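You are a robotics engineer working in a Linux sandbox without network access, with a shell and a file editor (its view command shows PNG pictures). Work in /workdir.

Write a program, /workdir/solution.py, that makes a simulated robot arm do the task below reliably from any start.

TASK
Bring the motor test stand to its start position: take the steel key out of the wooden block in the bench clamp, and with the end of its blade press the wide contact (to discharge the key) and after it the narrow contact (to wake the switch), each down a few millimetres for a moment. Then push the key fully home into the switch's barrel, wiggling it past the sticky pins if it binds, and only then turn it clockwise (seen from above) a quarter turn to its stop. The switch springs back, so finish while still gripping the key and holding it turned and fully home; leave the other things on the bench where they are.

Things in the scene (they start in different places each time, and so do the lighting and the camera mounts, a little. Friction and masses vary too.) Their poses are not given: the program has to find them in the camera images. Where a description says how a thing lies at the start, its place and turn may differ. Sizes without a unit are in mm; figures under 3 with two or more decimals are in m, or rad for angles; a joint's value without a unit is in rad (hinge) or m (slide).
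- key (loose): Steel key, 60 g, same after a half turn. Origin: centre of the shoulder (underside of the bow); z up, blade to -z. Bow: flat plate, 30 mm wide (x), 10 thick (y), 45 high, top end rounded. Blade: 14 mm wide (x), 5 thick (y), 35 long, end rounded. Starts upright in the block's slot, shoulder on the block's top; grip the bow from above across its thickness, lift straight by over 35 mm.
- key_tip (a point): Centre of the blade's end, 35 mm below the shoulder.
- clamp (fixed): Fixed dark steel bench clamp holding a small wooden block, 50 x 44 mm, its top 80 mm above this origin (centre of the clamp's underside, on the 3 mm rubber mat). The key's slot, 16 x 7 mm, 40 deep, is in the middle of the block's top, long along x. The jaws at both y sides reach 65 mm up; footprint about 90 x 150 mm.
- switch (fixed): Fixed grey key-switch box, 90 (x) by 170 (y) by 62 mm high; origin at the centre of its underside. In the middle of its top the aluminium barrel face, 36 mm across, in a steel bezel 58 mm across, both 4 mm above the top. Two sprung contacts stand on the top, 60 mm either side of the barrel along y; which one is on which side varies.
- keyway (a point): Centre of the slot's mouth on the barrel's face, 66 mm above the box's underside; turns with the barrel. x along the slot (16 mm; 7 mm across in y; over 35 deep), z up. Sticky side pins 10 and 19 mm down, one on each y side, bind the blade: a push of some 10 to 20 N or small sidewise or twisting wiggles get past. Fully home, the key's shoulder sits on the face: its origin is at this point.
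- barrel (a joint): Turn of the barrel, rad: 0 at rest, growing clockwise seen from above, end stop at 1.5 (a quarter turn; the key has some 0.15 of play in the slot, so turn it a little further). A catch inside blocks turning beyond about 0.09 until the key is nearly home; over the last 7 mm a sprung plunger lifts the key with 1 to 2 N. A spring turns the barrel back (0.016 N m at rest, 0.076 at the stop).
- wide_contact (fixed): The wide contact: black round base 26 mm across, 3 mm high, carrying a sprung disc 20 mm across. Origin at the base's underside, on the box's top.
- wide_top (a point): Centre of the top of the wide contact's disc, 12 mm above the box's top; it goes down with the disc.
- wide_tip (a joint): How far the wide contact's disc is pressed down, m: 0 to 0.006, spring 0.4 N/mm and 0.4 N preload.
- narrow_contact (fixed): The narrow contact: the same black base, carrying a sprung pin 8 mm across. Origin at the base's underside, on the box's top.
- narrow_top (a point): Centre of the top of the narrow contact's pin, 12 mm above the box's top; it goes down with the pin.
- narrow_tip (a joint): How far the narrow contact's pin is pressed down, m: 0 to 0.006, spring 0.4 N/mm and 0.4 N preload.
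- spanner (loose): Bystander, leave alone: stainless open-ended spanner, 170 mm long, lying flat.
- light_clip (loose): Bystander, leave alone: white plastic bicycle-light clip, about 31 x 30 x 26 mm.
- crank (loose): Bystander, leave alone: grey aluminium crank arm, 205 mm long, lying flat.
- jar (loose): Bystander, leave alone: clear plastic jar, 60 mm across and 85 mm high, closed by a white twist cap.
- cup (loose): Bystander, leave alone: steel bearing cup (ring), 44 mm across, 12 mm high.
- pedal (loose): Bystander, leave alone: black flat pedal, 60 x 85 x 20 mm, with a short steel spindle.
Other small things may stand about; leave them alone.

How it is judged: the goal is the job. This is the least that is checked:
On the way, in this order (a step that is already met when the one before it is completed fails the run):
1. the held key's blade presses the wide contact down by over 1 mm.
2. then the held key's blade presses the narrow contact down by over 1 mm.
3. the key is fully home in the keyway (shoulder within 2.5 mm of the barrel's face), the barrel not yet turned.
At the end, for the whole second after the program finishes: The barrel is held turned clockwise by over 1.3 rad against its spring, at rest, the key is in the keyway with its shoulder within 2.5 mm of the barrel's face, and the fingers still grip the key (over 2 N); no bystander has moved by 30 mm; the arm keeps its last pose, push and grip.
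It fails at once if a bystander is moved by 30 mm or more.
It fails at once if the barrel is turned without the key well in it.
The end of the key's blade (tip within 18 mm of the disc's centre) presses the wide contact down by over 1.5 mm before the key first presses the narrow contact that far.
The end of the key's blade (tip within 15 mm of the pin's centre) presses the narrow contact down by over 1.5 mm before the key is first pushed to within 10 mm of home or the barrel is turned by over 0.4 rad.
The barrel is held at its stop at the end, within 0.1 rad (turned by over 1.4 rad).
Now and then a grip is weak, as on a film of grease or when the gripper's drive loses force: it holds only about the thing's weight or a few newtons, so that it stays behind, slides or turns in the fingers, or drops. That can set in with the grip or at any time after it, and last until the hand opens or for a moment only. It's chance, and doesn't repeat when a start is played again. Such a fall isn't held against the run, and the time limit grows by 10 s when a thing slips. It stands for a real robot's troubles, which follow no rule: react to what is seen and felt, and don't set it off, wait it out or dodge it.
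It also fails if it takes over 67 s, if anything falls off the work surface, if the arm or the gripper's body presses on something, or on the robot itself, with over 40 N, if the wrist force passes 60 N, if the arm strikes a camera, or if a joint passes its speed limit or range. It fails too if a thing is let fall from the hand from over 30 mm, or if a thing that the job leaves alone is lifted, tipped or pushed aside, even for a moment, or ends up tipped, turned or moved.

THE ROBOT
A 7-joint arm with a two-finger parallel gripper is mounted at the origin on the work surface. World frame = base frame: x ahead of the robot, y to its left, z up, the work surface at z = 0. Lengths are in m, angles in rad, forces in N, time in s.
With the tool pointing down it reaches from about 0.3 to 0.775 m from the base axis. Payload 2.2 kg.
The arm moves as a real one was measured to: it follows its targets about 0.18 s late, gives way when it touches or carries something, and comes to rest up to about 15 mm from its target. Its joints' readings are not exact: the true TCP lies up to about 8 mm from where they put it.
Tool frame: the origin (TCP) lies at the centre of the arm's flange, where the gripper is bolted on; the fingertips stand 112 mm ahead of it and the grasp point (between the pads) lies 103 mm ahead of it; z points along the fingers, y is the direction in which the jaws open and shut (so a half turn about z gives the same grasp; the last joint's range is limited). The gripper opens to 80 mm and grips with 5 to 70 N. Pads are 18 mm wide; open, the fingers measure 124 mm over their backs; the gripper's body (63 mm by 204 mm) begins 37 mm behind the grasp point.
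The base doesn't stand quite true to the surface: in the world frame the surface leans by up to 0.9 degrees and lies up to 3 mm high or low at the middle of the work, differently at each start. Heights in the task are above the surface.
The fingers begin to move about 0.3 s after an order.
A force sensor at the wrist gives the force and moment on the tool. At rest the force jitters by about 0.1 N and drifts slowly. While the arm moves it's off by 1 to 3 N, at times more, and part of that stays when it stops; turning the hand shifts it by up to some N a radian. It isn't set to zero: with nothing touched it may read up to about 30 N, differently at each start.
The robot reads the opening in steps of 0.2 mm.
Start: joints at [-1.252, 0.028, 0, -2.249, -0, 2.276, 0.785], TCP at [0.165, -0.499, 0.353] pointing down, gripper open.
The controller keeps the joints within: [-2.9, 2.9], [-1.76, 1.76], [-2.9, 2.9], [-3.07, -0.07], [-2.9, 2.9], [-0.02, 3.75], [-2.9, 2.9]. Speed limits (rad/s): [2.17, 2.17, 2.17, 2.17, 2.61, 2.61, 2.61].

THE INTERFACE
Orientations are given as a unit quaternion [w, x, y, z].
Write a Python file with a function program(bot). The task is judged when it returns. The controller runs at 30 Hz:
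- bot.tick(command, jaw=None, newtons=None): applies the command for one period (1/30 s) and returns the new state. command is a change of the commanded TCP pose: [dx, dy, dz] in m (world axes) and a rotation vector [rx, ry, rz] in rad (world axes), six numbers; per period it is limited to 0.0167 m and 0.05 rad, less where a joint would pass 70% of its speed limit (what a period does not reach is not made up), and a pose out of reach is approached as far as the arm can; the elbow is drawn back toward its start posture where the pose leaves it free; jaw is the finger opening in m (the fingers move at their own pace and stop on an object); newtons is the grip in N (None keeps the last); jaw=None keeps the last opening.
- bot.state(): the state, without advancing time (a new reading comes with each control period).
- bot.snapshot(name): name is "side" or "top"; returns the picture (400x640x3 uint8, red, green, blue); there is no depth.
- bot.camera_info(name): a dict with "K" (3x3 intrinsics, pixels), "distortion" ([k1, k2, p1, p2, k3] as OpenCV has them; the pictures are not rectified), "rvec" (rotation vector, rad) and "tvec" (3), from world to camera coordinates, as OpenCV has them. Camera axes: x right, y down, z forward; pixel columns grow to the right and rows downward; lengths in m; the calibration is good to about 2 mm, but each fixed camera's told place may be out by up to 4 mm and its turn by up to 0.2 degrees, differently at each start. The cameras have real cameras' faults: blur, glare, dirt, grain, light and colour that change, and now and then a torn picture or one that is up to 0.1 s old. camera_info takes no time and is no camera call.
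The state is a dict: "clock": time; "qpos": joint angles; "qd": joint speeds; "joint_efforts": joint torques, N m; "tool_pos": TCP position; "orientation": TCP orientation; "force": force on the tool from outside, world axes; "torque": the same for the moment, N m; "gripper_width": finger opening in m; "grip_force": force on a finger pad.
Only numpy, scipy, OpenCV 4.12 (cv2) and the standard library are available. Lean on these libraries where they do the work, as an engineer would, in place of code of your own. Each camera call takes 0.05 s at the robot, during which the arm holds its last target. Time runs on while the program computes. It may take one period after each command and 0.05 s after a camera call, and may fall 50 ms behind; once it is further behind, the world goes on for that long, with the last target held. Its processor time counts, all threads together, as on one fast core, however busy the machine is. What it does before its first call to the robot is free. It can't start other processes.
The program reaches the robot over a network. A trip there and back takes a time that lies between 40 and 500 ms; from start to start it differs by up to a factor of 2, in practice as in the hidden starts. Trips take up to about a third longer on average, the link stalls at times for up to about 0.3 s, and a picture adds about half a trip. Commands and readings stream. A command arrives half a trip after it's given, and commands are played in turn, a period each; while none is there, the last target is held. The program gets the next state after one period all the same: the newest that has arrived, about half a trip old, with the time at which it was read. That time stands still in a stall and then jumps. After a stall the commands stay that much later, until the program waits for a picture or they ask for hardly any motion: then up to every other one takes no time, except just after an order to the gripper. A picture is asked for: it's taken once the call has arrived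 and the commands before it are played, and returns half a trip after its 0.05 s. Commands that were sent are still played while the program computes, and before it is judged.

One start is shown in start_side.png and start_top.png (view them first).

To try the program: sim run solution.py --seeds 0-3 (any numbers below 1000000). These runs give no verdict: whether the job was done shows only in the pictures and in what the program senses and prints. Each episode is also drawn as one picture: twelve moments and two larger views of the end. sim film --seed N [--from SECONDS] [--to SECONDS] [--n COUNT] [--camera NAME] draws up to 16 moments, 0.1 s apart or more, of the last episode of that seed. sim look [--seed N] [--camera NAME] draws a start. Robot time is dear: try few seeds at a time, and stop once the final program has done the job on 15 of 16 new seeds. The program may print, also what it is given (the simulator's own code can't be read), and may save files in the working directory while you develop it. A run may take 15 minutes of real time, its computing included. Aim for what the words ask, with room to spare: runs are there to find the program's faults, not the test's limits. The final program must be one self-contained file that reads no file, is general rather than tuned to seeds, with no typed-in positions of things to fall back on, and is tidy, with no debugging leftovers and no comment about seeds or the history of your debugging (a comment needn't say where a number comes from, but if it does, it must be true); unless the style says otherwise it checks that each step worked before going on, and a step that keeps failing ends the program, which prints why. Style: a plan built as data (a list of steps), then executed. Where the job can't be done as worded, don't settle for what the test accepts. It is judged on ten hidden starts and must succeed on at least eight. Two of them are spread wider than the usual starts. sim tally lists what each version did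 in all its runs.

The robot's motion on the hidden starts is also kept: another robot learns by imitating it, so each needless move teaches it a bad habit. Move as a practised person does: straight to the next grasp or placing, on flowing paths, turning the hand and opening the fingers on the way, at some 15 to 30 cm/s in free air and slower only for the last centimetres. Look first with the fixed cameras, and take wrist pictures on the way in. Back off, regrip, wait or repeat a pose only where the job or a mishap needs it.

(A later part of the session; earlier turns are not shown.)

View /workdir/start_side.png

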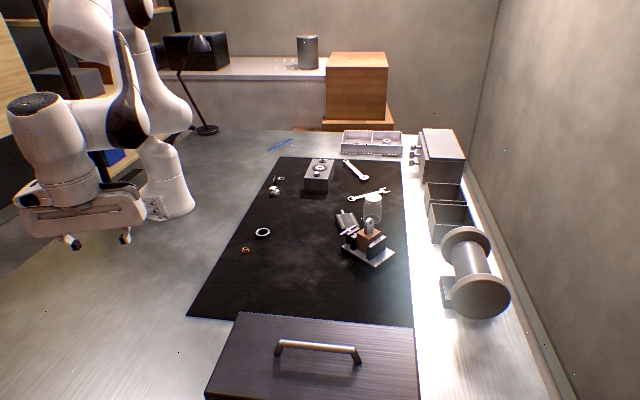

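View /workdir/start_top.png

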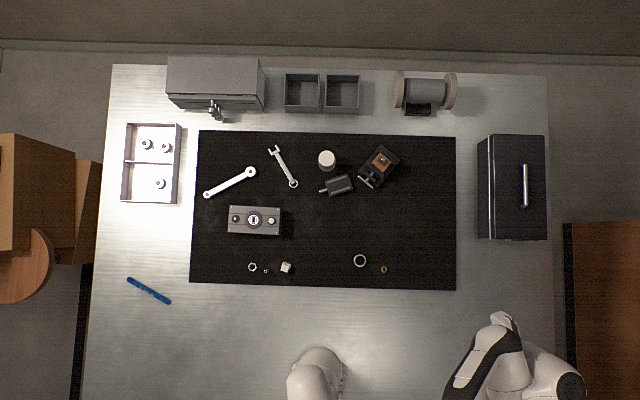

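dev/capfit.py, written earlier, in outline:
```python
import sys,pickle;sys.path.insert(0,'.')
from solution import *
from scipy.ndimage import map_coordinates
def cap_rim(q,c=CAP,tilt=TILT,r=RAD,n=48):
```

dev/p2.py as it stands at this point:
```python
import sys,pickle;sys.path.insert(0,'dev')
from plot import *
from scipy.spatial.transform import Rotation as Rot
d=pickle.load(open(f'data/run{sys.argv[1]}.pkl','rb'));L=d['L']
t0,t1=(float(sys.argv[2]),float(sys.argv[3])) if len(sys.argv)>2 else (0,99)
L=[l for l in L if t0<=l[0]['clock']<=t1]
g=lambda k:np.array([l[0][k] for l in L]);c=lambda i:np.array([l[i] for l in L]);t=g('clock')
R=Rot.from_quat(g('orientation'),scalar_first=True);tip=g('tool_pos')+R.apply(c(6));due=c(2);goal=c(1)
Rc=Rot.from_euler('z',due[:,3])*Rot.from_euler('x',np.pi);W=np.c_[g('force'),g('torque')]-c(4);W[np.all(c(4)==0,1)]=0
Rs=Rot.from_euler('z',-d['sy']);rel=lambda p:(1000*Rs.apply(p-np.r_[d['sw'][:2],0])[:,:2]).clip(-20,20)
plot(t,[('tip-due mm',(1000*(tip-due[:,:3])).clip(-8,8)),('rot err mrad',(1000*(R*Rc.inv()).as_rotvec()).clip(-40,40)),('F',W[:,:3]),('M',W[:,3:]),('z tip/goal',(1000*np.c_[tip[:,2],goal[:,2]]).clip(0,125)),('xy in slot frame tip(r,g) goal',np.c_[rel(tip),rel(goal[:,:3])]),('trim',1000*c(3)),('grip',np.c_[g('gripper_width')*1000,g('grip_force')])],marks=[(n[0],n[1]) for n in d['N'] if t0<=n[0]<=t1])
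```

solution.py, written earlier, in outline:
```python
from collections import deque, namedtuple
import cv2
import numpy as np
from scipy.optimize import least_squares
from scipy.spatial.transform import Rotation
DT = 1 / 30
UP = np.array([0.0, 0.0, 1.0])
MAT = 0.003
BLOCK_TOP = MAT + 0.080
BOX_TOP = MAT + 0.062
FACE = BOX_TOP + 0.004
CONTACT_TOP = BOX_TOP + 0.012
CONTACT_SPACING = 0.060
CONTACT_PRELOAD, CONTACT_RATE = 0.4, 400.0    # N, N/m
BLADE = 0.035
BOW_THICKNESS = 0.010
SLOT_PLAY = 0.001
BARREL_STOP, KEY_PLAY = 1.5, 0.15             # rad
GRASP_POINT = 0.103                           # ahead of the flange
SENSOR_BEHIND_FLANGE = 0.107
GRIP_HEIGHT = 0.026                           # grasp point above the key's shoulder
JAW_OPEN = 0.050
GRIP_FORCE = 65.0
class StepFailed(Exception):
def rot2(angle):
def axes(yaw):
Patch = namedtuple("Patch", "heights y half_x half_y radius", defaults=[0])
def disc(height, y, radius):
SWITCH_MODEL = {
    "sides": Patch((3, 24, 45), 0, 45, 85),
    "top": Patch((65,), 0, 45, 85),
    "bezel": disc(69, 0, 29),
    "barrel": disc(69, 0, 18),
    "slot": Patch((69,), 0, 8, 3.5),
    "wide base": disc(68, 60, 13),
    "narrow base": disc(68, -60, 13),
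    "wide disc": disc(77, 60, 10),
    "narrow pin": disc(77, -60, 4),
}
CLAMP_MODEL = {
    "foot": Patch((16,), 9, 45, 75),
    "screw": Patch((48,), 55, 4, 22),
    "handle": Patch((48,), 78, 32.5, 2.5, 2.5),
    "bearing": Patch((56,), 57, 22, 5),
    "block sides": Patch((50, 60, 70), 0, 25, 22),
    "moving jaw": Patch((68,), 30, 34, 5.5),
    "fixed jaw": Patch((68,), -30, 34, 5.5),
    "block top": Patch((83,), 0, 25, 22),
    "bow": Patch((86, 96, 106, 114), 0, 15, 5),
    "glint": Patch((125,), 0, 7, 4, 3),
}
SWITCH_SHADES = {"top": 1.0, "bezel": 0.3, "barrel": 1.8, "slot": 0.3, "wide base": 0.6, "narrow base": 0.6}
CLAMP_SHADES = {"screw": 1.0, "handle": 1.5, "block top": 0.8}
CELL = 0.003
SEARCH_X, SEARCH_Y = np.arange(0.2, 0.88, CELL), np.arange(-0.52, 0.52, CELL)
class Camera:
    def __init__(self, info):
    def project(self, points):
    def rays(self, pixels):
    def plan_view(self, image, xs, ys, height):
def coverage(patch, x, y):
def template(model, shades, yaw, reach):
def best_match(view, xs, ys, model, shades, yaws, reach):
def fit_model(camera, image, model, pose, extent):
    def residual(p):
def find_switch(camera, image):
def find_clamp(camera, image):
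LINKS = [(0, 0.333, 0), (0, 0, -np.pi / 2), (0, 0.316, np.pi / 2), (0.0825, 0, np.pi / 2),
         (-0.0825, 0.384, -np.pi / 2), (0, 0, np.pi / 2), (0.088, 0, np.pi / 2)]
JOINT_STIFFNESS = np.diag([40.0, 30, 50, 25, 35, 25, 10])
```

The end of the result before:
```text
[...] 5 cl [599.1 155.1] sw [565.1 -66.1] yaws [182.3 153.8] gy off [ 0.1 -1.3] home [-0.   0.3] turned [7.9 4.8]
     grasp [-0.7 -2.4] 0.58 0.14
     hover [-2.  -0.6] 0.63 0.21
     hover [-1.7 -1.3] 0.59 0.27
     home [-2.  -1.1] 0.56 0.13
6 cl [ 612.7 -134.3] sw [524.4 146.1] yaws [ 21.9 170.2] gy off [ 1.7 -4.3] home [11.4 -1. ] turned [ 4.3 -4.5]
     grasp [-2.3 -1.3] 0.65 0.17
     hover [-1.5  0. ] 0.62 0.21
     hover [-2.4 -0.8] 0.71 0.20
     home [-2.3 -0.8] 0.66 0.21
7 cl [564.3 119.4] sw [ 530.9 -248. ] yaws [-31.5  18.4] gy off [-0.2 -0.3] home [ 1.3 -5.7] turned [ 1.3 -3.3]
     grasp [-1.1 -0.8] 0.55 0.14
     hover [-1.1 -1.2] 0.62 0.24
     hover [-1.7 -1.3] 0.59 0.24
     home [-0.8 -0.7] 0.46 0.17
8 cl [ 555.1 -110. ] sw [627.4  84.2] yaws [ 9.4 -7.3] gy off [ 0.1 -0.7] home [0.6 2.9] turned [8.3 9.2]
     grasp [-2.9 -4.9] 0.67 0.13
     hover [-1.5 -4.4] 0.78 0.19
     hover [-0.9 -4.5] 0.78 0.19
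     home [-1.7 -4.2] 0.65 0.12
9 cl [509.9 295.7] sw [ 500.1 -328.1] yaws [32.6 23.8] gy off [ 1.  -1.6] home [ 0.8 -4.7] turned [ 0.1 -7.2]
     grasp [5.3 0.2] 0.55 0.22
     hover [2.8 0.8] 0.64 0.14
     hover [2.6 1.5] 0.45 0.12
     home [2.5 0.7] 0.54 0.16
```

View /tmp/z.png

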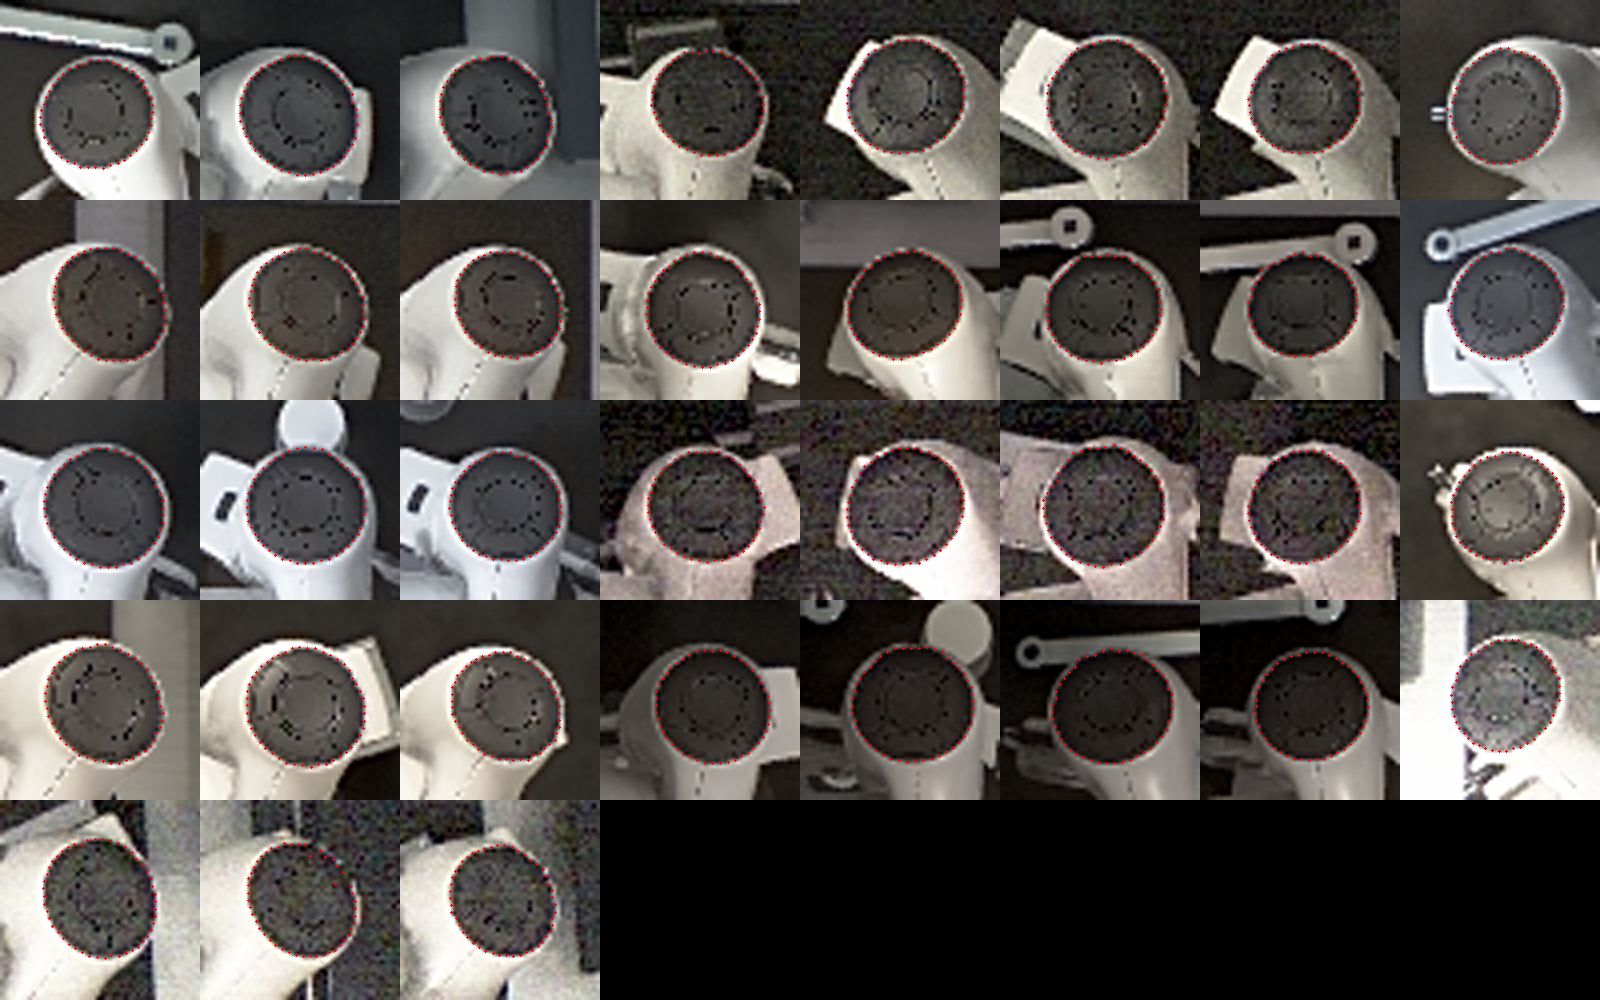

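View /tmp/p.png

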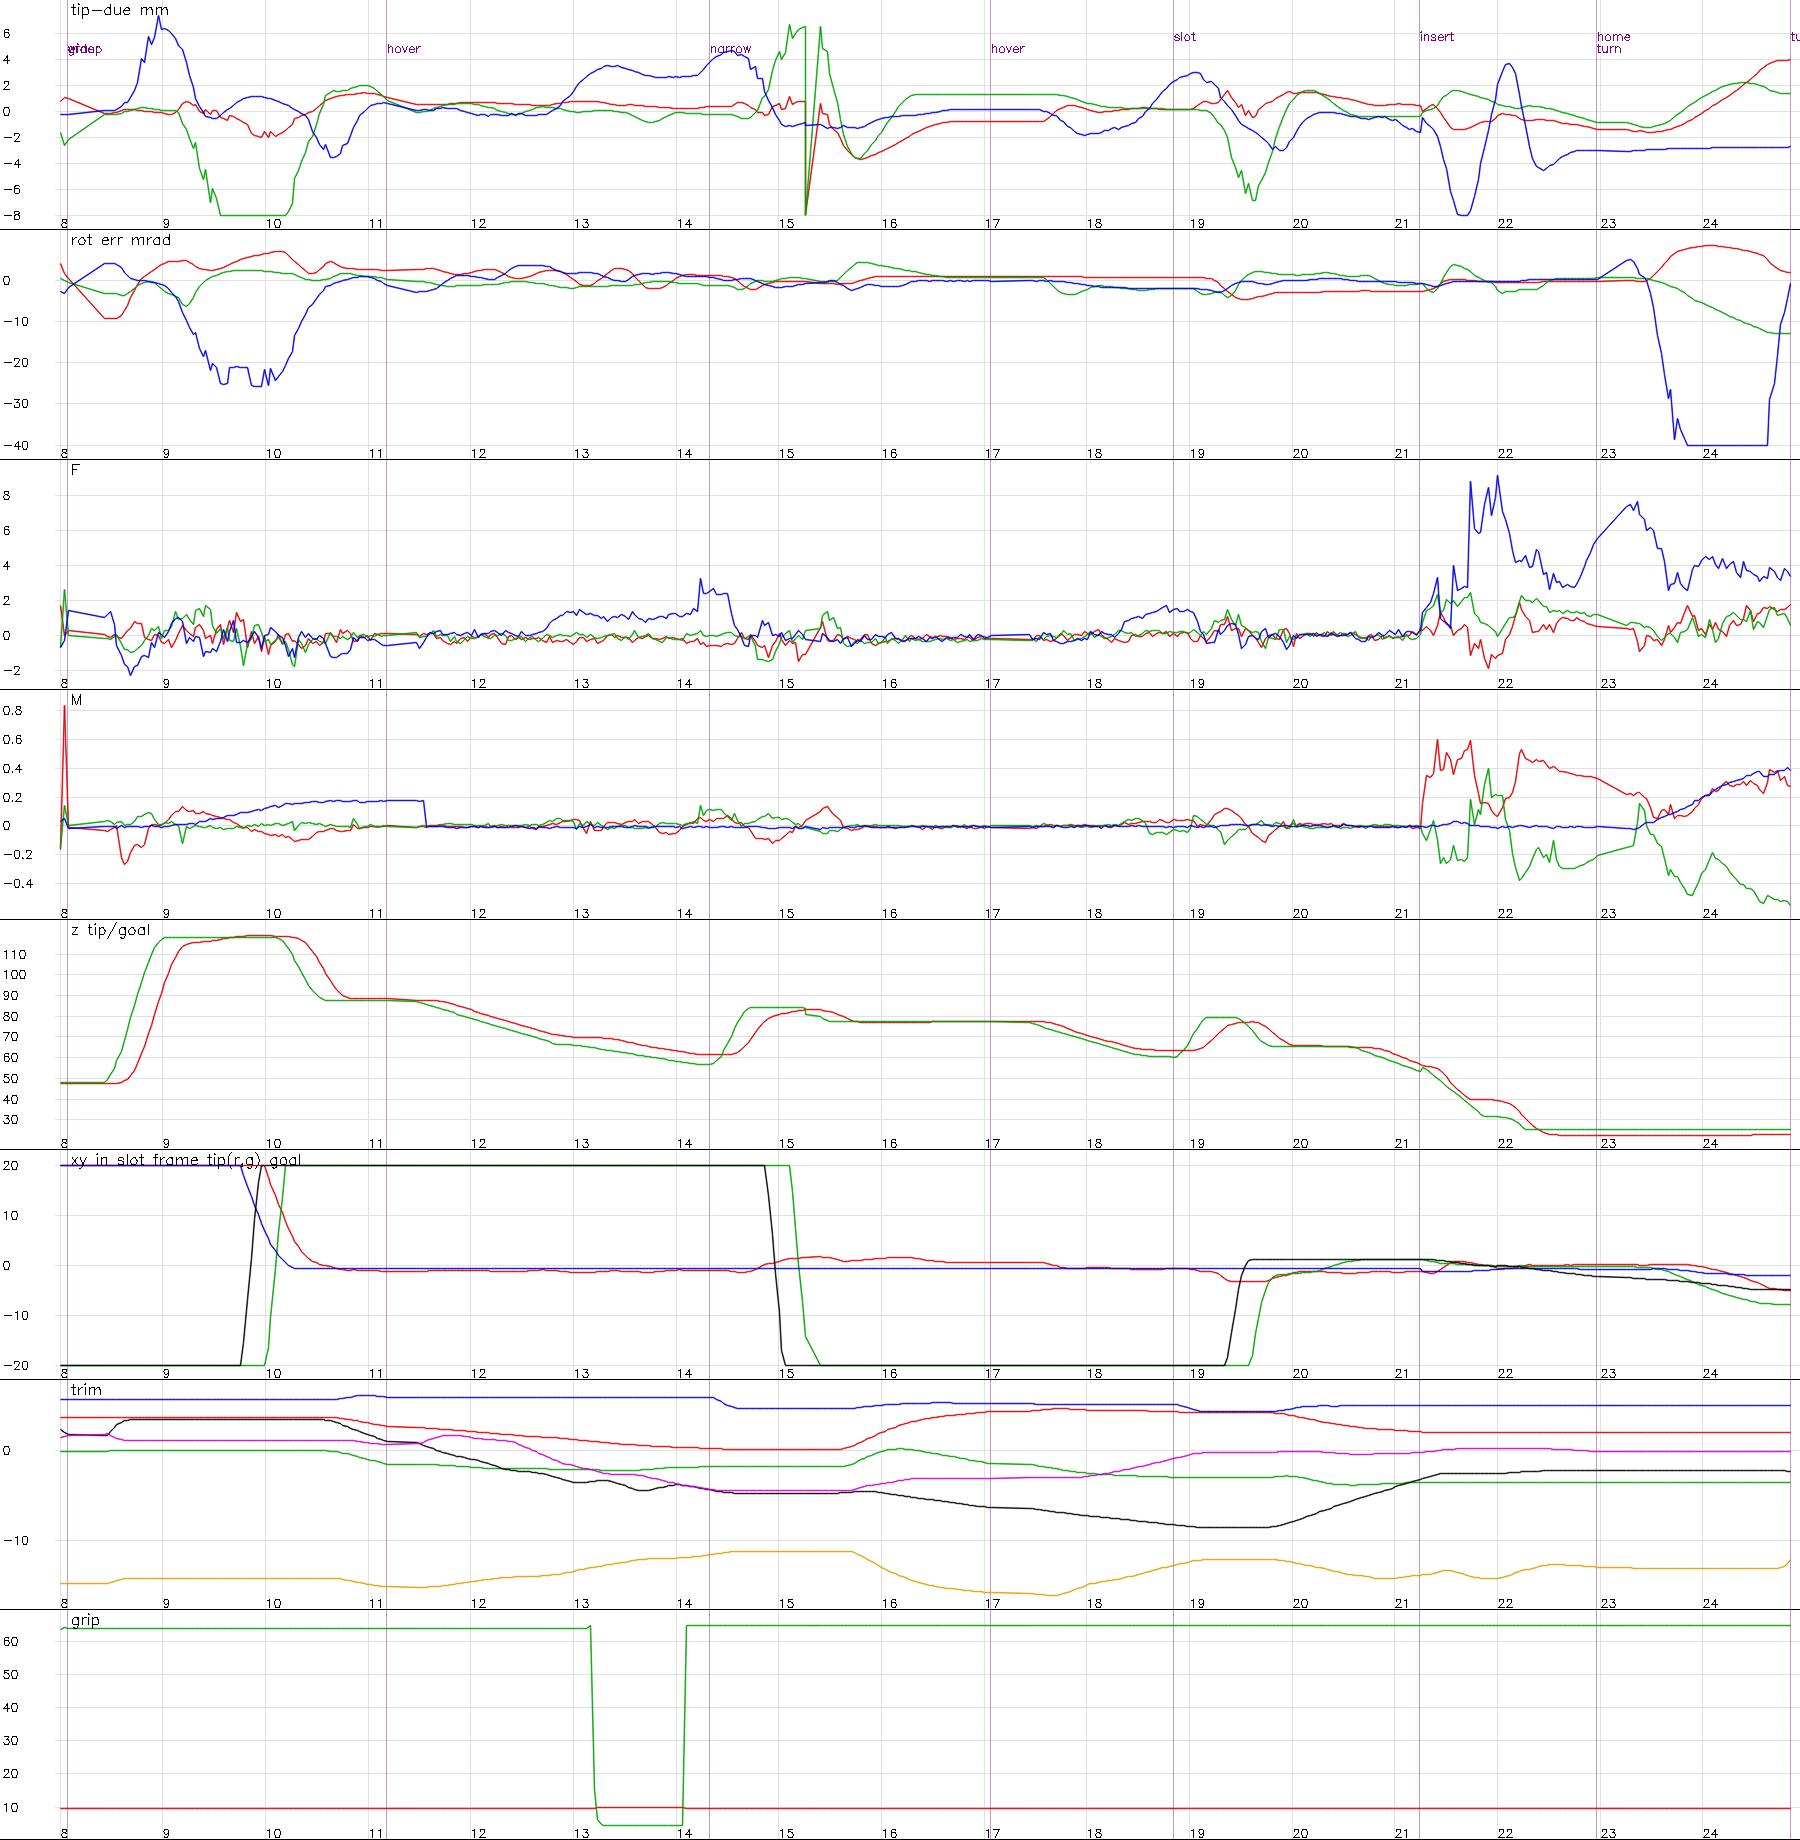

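```bash
cd /workdir; cat > dev/cal.py <<'E'
import sys,pickle;sys.path.insert(0,'.');sys.path.insert(0,'dev')
from solution import *
from capfit import find_cap,cap_rim,CAP
from scipy.optimize import minimize
np.set_printoptions(precision=1,suppress=True,linewidth=170)
def hand(q):
    F=link_frames(q)[6];c=np.sqrt(.5);return F[:3,3]+.271*F[:3,2],F[:3,:3]@[c,-c,0]
def grav(q):
    F=link_frames(q);t=np.zeros(7)
    for l,m in((2,3.),(3,4.),(4,3.5),(6,3.)):t+=m*9.8*jacobian(F,F[l,:3,3])[2]*(np.arange(7)<l)
    return t
# per run: dq 0:7, cam t 7:10, cam r 10:13, surface 13:16, kx 16, kz 17, focal 18 ; global: cap 19:22, sag2,4,6 22:25, objh 25, dx,dy 26,27
NP,NG=19,9
def build(sd):
    d=pickle.load(open(f'data/run{sd}.pkl','rb'));cam=Camera(d['info']['top']);N={n[1]:n for n in d['N'] if n[2] is not None}
    caps=[]
    for n,tag,_,s,im in d['S']:
        if n=='top' and tag!='prog':
            sh,dr,res,pts,c=find_cap(cam,im,s['qpos']);caps.append((tag,s['qpos'],c+sh))
    def obs(p):
        Rr=Rotation.from_rotvec(p[10:13]).as_matrix();C=cam.centre+p[7:10]
        def hit(ray,z):
            r=cam.R@ray;r[:2]*=1+p[18];r=Rr@cam.R.T@r;return C[:2]+r[:2]/r[2]*(z-C[2])
        h=lambda xy:p[13]+p[14]*(xy[0]-.55)+p[15]*xy[1]
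        Q=lambda q:q+p[:7]-grav(q)*[0,p[22],0,p[23],0,p[24],0]
        out=[];lab=[]
        for name,pose,z,zt in(('grasp',d['cl'],.075,.048),('home',d['sw'],.067,.034),('turned',d['sw'],.067,.034)):
            if name not in N:continue
            q=N[name][3]['qpos'];t,x=hand(Q(q));t=t+p[16]*x
            if name=='grasp':t=t+N[name][2]-hand(q)[0]
            else:t=t-0
            xy=hit(np.r_[pose[:2],z]-cam.centre,z+h(pose)+p[25])+p[26:28]
            out+=[*(t[:2]-xy)];lab+=[name]*2
            if name!='turned' and not(name=='home' and sd in SLIP):out.append(t[2]+p[17]-h(pose)-zt);lab.append(name+'z')
        for i,(tag,q,px) in enumerate(caps):
            c=cap_rim(Q(q),CAP+p[19:22]).mean(0);out+=[*(c[:2]-hit(cam.rays(px)[0],c[2]))];lab+=['cap%d'%i]*2
        return np.array(out),lab
    r0,lab=obs(np.zeros(NP+NG));H=np.array([(obs(1e-5*e)[0]-r0)/1e-5 for e in np.eye(NP+NG)]).T
    return sd,-r0*1e3,H,np.array(lab),d['sy']
SLIP=[5]
D=[build(int(s)) for s in sys.argv[1:]]
GS=np.array([10,10,10,.3,.3,1,10,5,5.])
def sig(h):
    a,w,ct,cr,nc,ng,nh,f=np.exp(h)
    return np.r_[[a]*4,[w]*3,[ct]*3,[cr]*3,1.7,6,6,20,20,f],lambda lab:np.array([nc if l[:3]=='cap' else ng if l=='grasp' else .7 if l[-1]=='z' else nh*(1.3 if l=='turned' else 1) for l in lab])
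def solveG(h,D):
    s,n=sig(h);A=np.diag(GS**-2.);b=0;nl=0
    for _,y,H,lab,_ in D:
        S=H[:,:NP]*s**2@H[:,:NP].T+np.diag(n(lab)**2);Si=np.linalg.inv(S);G=H[:,NP:];A=A+G.T@Si@G;b=b+G.T@Si@y;nl+=y@Si@y+np.linalg.slogdet(S)[1]
    g=np.linalg.solve(A,b);return g,.5*(nl-b@g+np.linalg.slogdet(A)[1]),np.sqrt(np.diag(np.linalg.inv(A)))
h0=np.log([3,3,2,1.5,.4,.8,.8,1.5]);h=minimize(lambda h:solveG(h,D)[1]+.5*np.sum((h-h0)**2),h0).x
np.set_printoptions(precision=2)
print('hyper a,w,ct,cr,nc,ng,nh,f',np.exp(h));g=solveG(h,D);print('global',g[0],'\n   sd',g[2])
np.set_printoptions(precision=1)
s,n=sig(h);E=[]
for i,(sd,y,H,lab,sy) in enumerate(D):
    if 'home' not in lab:continue
    g=solveG(h,D[:i]+D[i+1:])[0];r=y-H[:,NP:]@g;P=H[:,:NP]*s**2@H[:,:NP].T;S=P+np.diag(n(lab)**2);t=lab=='home';row=[]
    for use in(['grasp'],['grasp','graspz','homez'],['grasp','graspz','homez','cap0'],['grasp','graspz','homez','cap0','cap1']):
        u=np.isin(lab,use);row+=[*((r[t]-P[t][:,u]@np.linalg.solve(S[u][:,u],r[u]))@rot2(sy))]
    E.append(row);print(sd,np.array(row))
print('rms',np.sqrt(np.mean(np.square(E),0)))
E
python3 dev/cal.py 1 2 3 4 5 6 7 8 9
```

```text
hyper a,w,ct,cr,nc,ng,nh,f [1.72 1.34 2.43 1.21 0.27 1.2  0.56 1.58]
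global [-1.12  6.71  2.09  0.06  0.22  0.37 -3.65  1.05 -0.81] 
   sd [0.86 1.77 0.39 0.04 0.13 0.94 3.17 1.2  0.46]
2 [-0.9  1.3 -0.7  1.4 -0.7  1.2 -0.6  2.3]
3 [ 1.4  0.9  1.5  0.9  1.7 -0.3 -0.6  0.6]
4 [-1.5  0.9 -1.7  0.8 -1.8  1.2 -1.4  0.1]
5 [-1.6  0.6 -1.6  0.6 -0.8 -1.2 -1.7  0.1]
6 [ 2.6  0.2  2.6  0.2  0.8 -0.1  0.9  0.6]
7 [-1.8  0.2 -1.3 -0.  -0.6  0.  -1.6  0.4]
8 [ 0.9 -0.7  0.9 -0.7  0.4  1.   0.2  0.3]
9 [-0.6 -1.7 -0.7 -1.5 -0.4 -0.1 -0.8 -1.2]
rms [1.5 0.9 1.5 0.9 1.  0.8 1.1 1. ]
```

```bash
cd /workdir; python3 dev/p2.py 7 8 30; python3 - <<'E'
import pickle,numpy as np,glob
np.set_printoptions(precision=1,suppress=True,linewidth=170)
for sd in range(1,10):
    d=pickle.load(open(f'data/run{sd}.pkl','rb'));L=d['L'];t=np.array([l[0]['clock'] for l in L]);T=np.array([l[3] for l in L])*1e3
    n={x[1]:x[0] for x in d['N']};m=(t>n['narrow']-1)&(t<n['slot'])
    print(sd,'%.0f %.0f'%(np.degrees(d['gy']),np.degrees(d['sy'])),T[np.searchsorted(t,n['wide'])-15],T[m].mean(0),min(l[0]['grip_force'] for l in L if l[0]['clock']>n['wide']+.2))
import cv2
for i in range(24):
    d=pickle.load(open(f'data/s{i}.pkl','rb'));a,b=[cv2.blur(x.mean(2),(3,3)) for x in d['im']['top']]
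    r=np.abs(a-b*a.mean()/b.mean()).mean(1);print(i,'%.1f %.1f'%(np.median(r),r.max()),end=' | ')
E
```

View /tmp/p.png

```text
1 31 -5 [ 1.3 -0.9  3.3 -0.7 -3.5  2.2] [ 0.  -1.7  4.3 -0.6 -3.9 -0.7] 64.39753295942864
2 160 154 [  3.6  -2.    5.7  -3.7 -12.6   2.3] [  2.3  -1.3   4.7  -0.  -11.7  -1.2] 64.98774021863937
3 4 -20 [ 2.1  0.2  3.2  1.7 -6.3 -2.6] [ 0.4 -1.1  4.4 -1.  -2.9 -3.9] 63.74812066555023
4 164 161 [  3.9  -1.9   5.5  -4.9 -14.    1.9] [  2.2  -1.3   5.2   0.6 -10.9  -0.8] 63.931041955947876
5 182 154 [  3.8   0.    5.5   3.4 -13.9   2.9] [  2.3  -1.6   5.3  -5.4 -13.1  -3.3] 4.588151648640633
6 22 170 [ 0.8 -1.6  1.8  1.2 -2.9  2.8] [  2.4  -0.9   4.9   1.  -12.6   2.2] 63.89418125152588
7 -32 18 [ 1.6 -0.3  2.5  3.  -5.2 -4.1] [ 0.6 -1.8  4.  -1.1 -4.9 -0.1] 63.960310220718384
8 9 -7 [ 1.1 -1.6  5.6  0.6 -1.8  3.3] [ 2.1  0.3  5.   2.  -3.1 -7.2] 64.99929335550405
9 33 24 [ 1.8  0.1  3.5  0.8 -5.2  0.7] [-0.2 -1.8  5.1 -2.7 -3.1 -2.2] 63.933135867118835
0 0.3 0.4 | 1 0.3 0.4 | 2 3.6 7.3 | 3 0.8 1.7 | 4 5.7 11.6 | 5 0.3 0.4 | 6 5.3 10.8 | 7 1.0 1.9 | 8 2.4 4.5 | 9 3.2 6.9 | 10 0.6 1.2 | 11 29.8 53.8 | 12 0.8 1.9 | 13 2.0 3.6 | 14 10.3 19.1 | 15 0.5 1.3 | 16 2.0 4.2 | 17 2.3 4.5 | 18 0.7 1.5 | 19 0.3 0.4 | 20 22.9 41.2 | 21 1.4 2.7 | 22 24.5 43.8 | 23 0.3 0.4 |
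```

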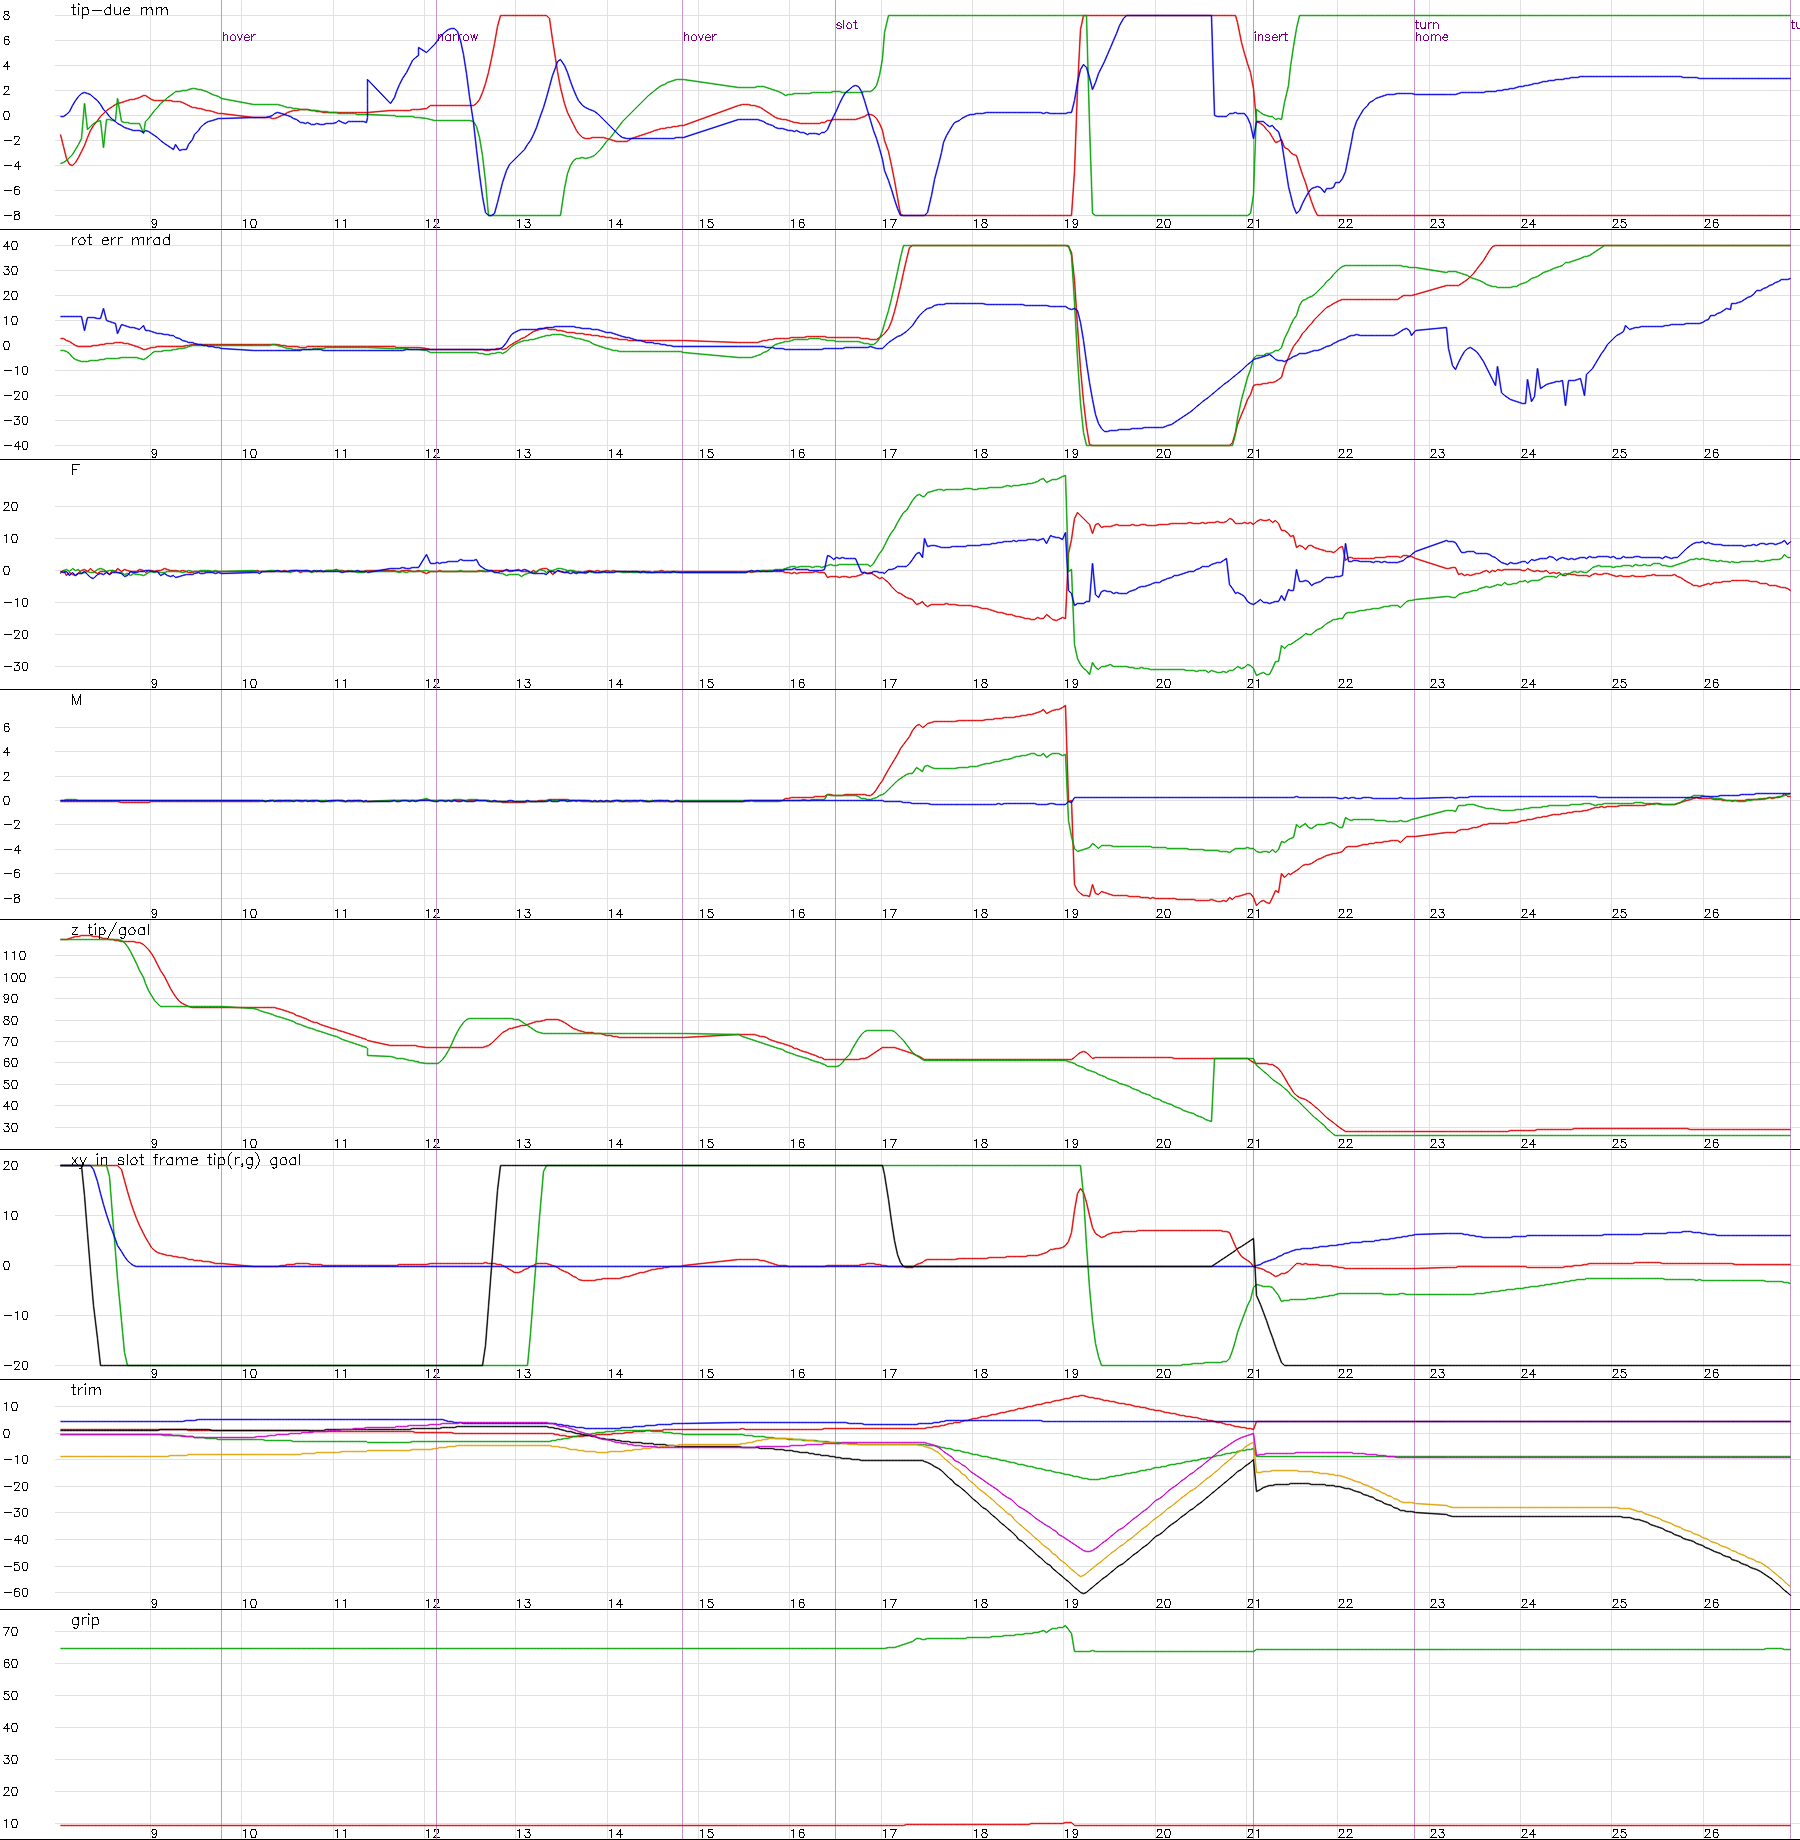

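```bash
cd /workdir; python3 - <<'E'
import pickle,numpy as np,cv2
cv2.imwrite('/tmp/z.png',np.hstack([np.vstack(pickle.load(open(f'data/s{i}.pkl','rb'))['im']['top']) for i in(11,20,22)])[...,::-1])
E
```

View /tmp/z.png

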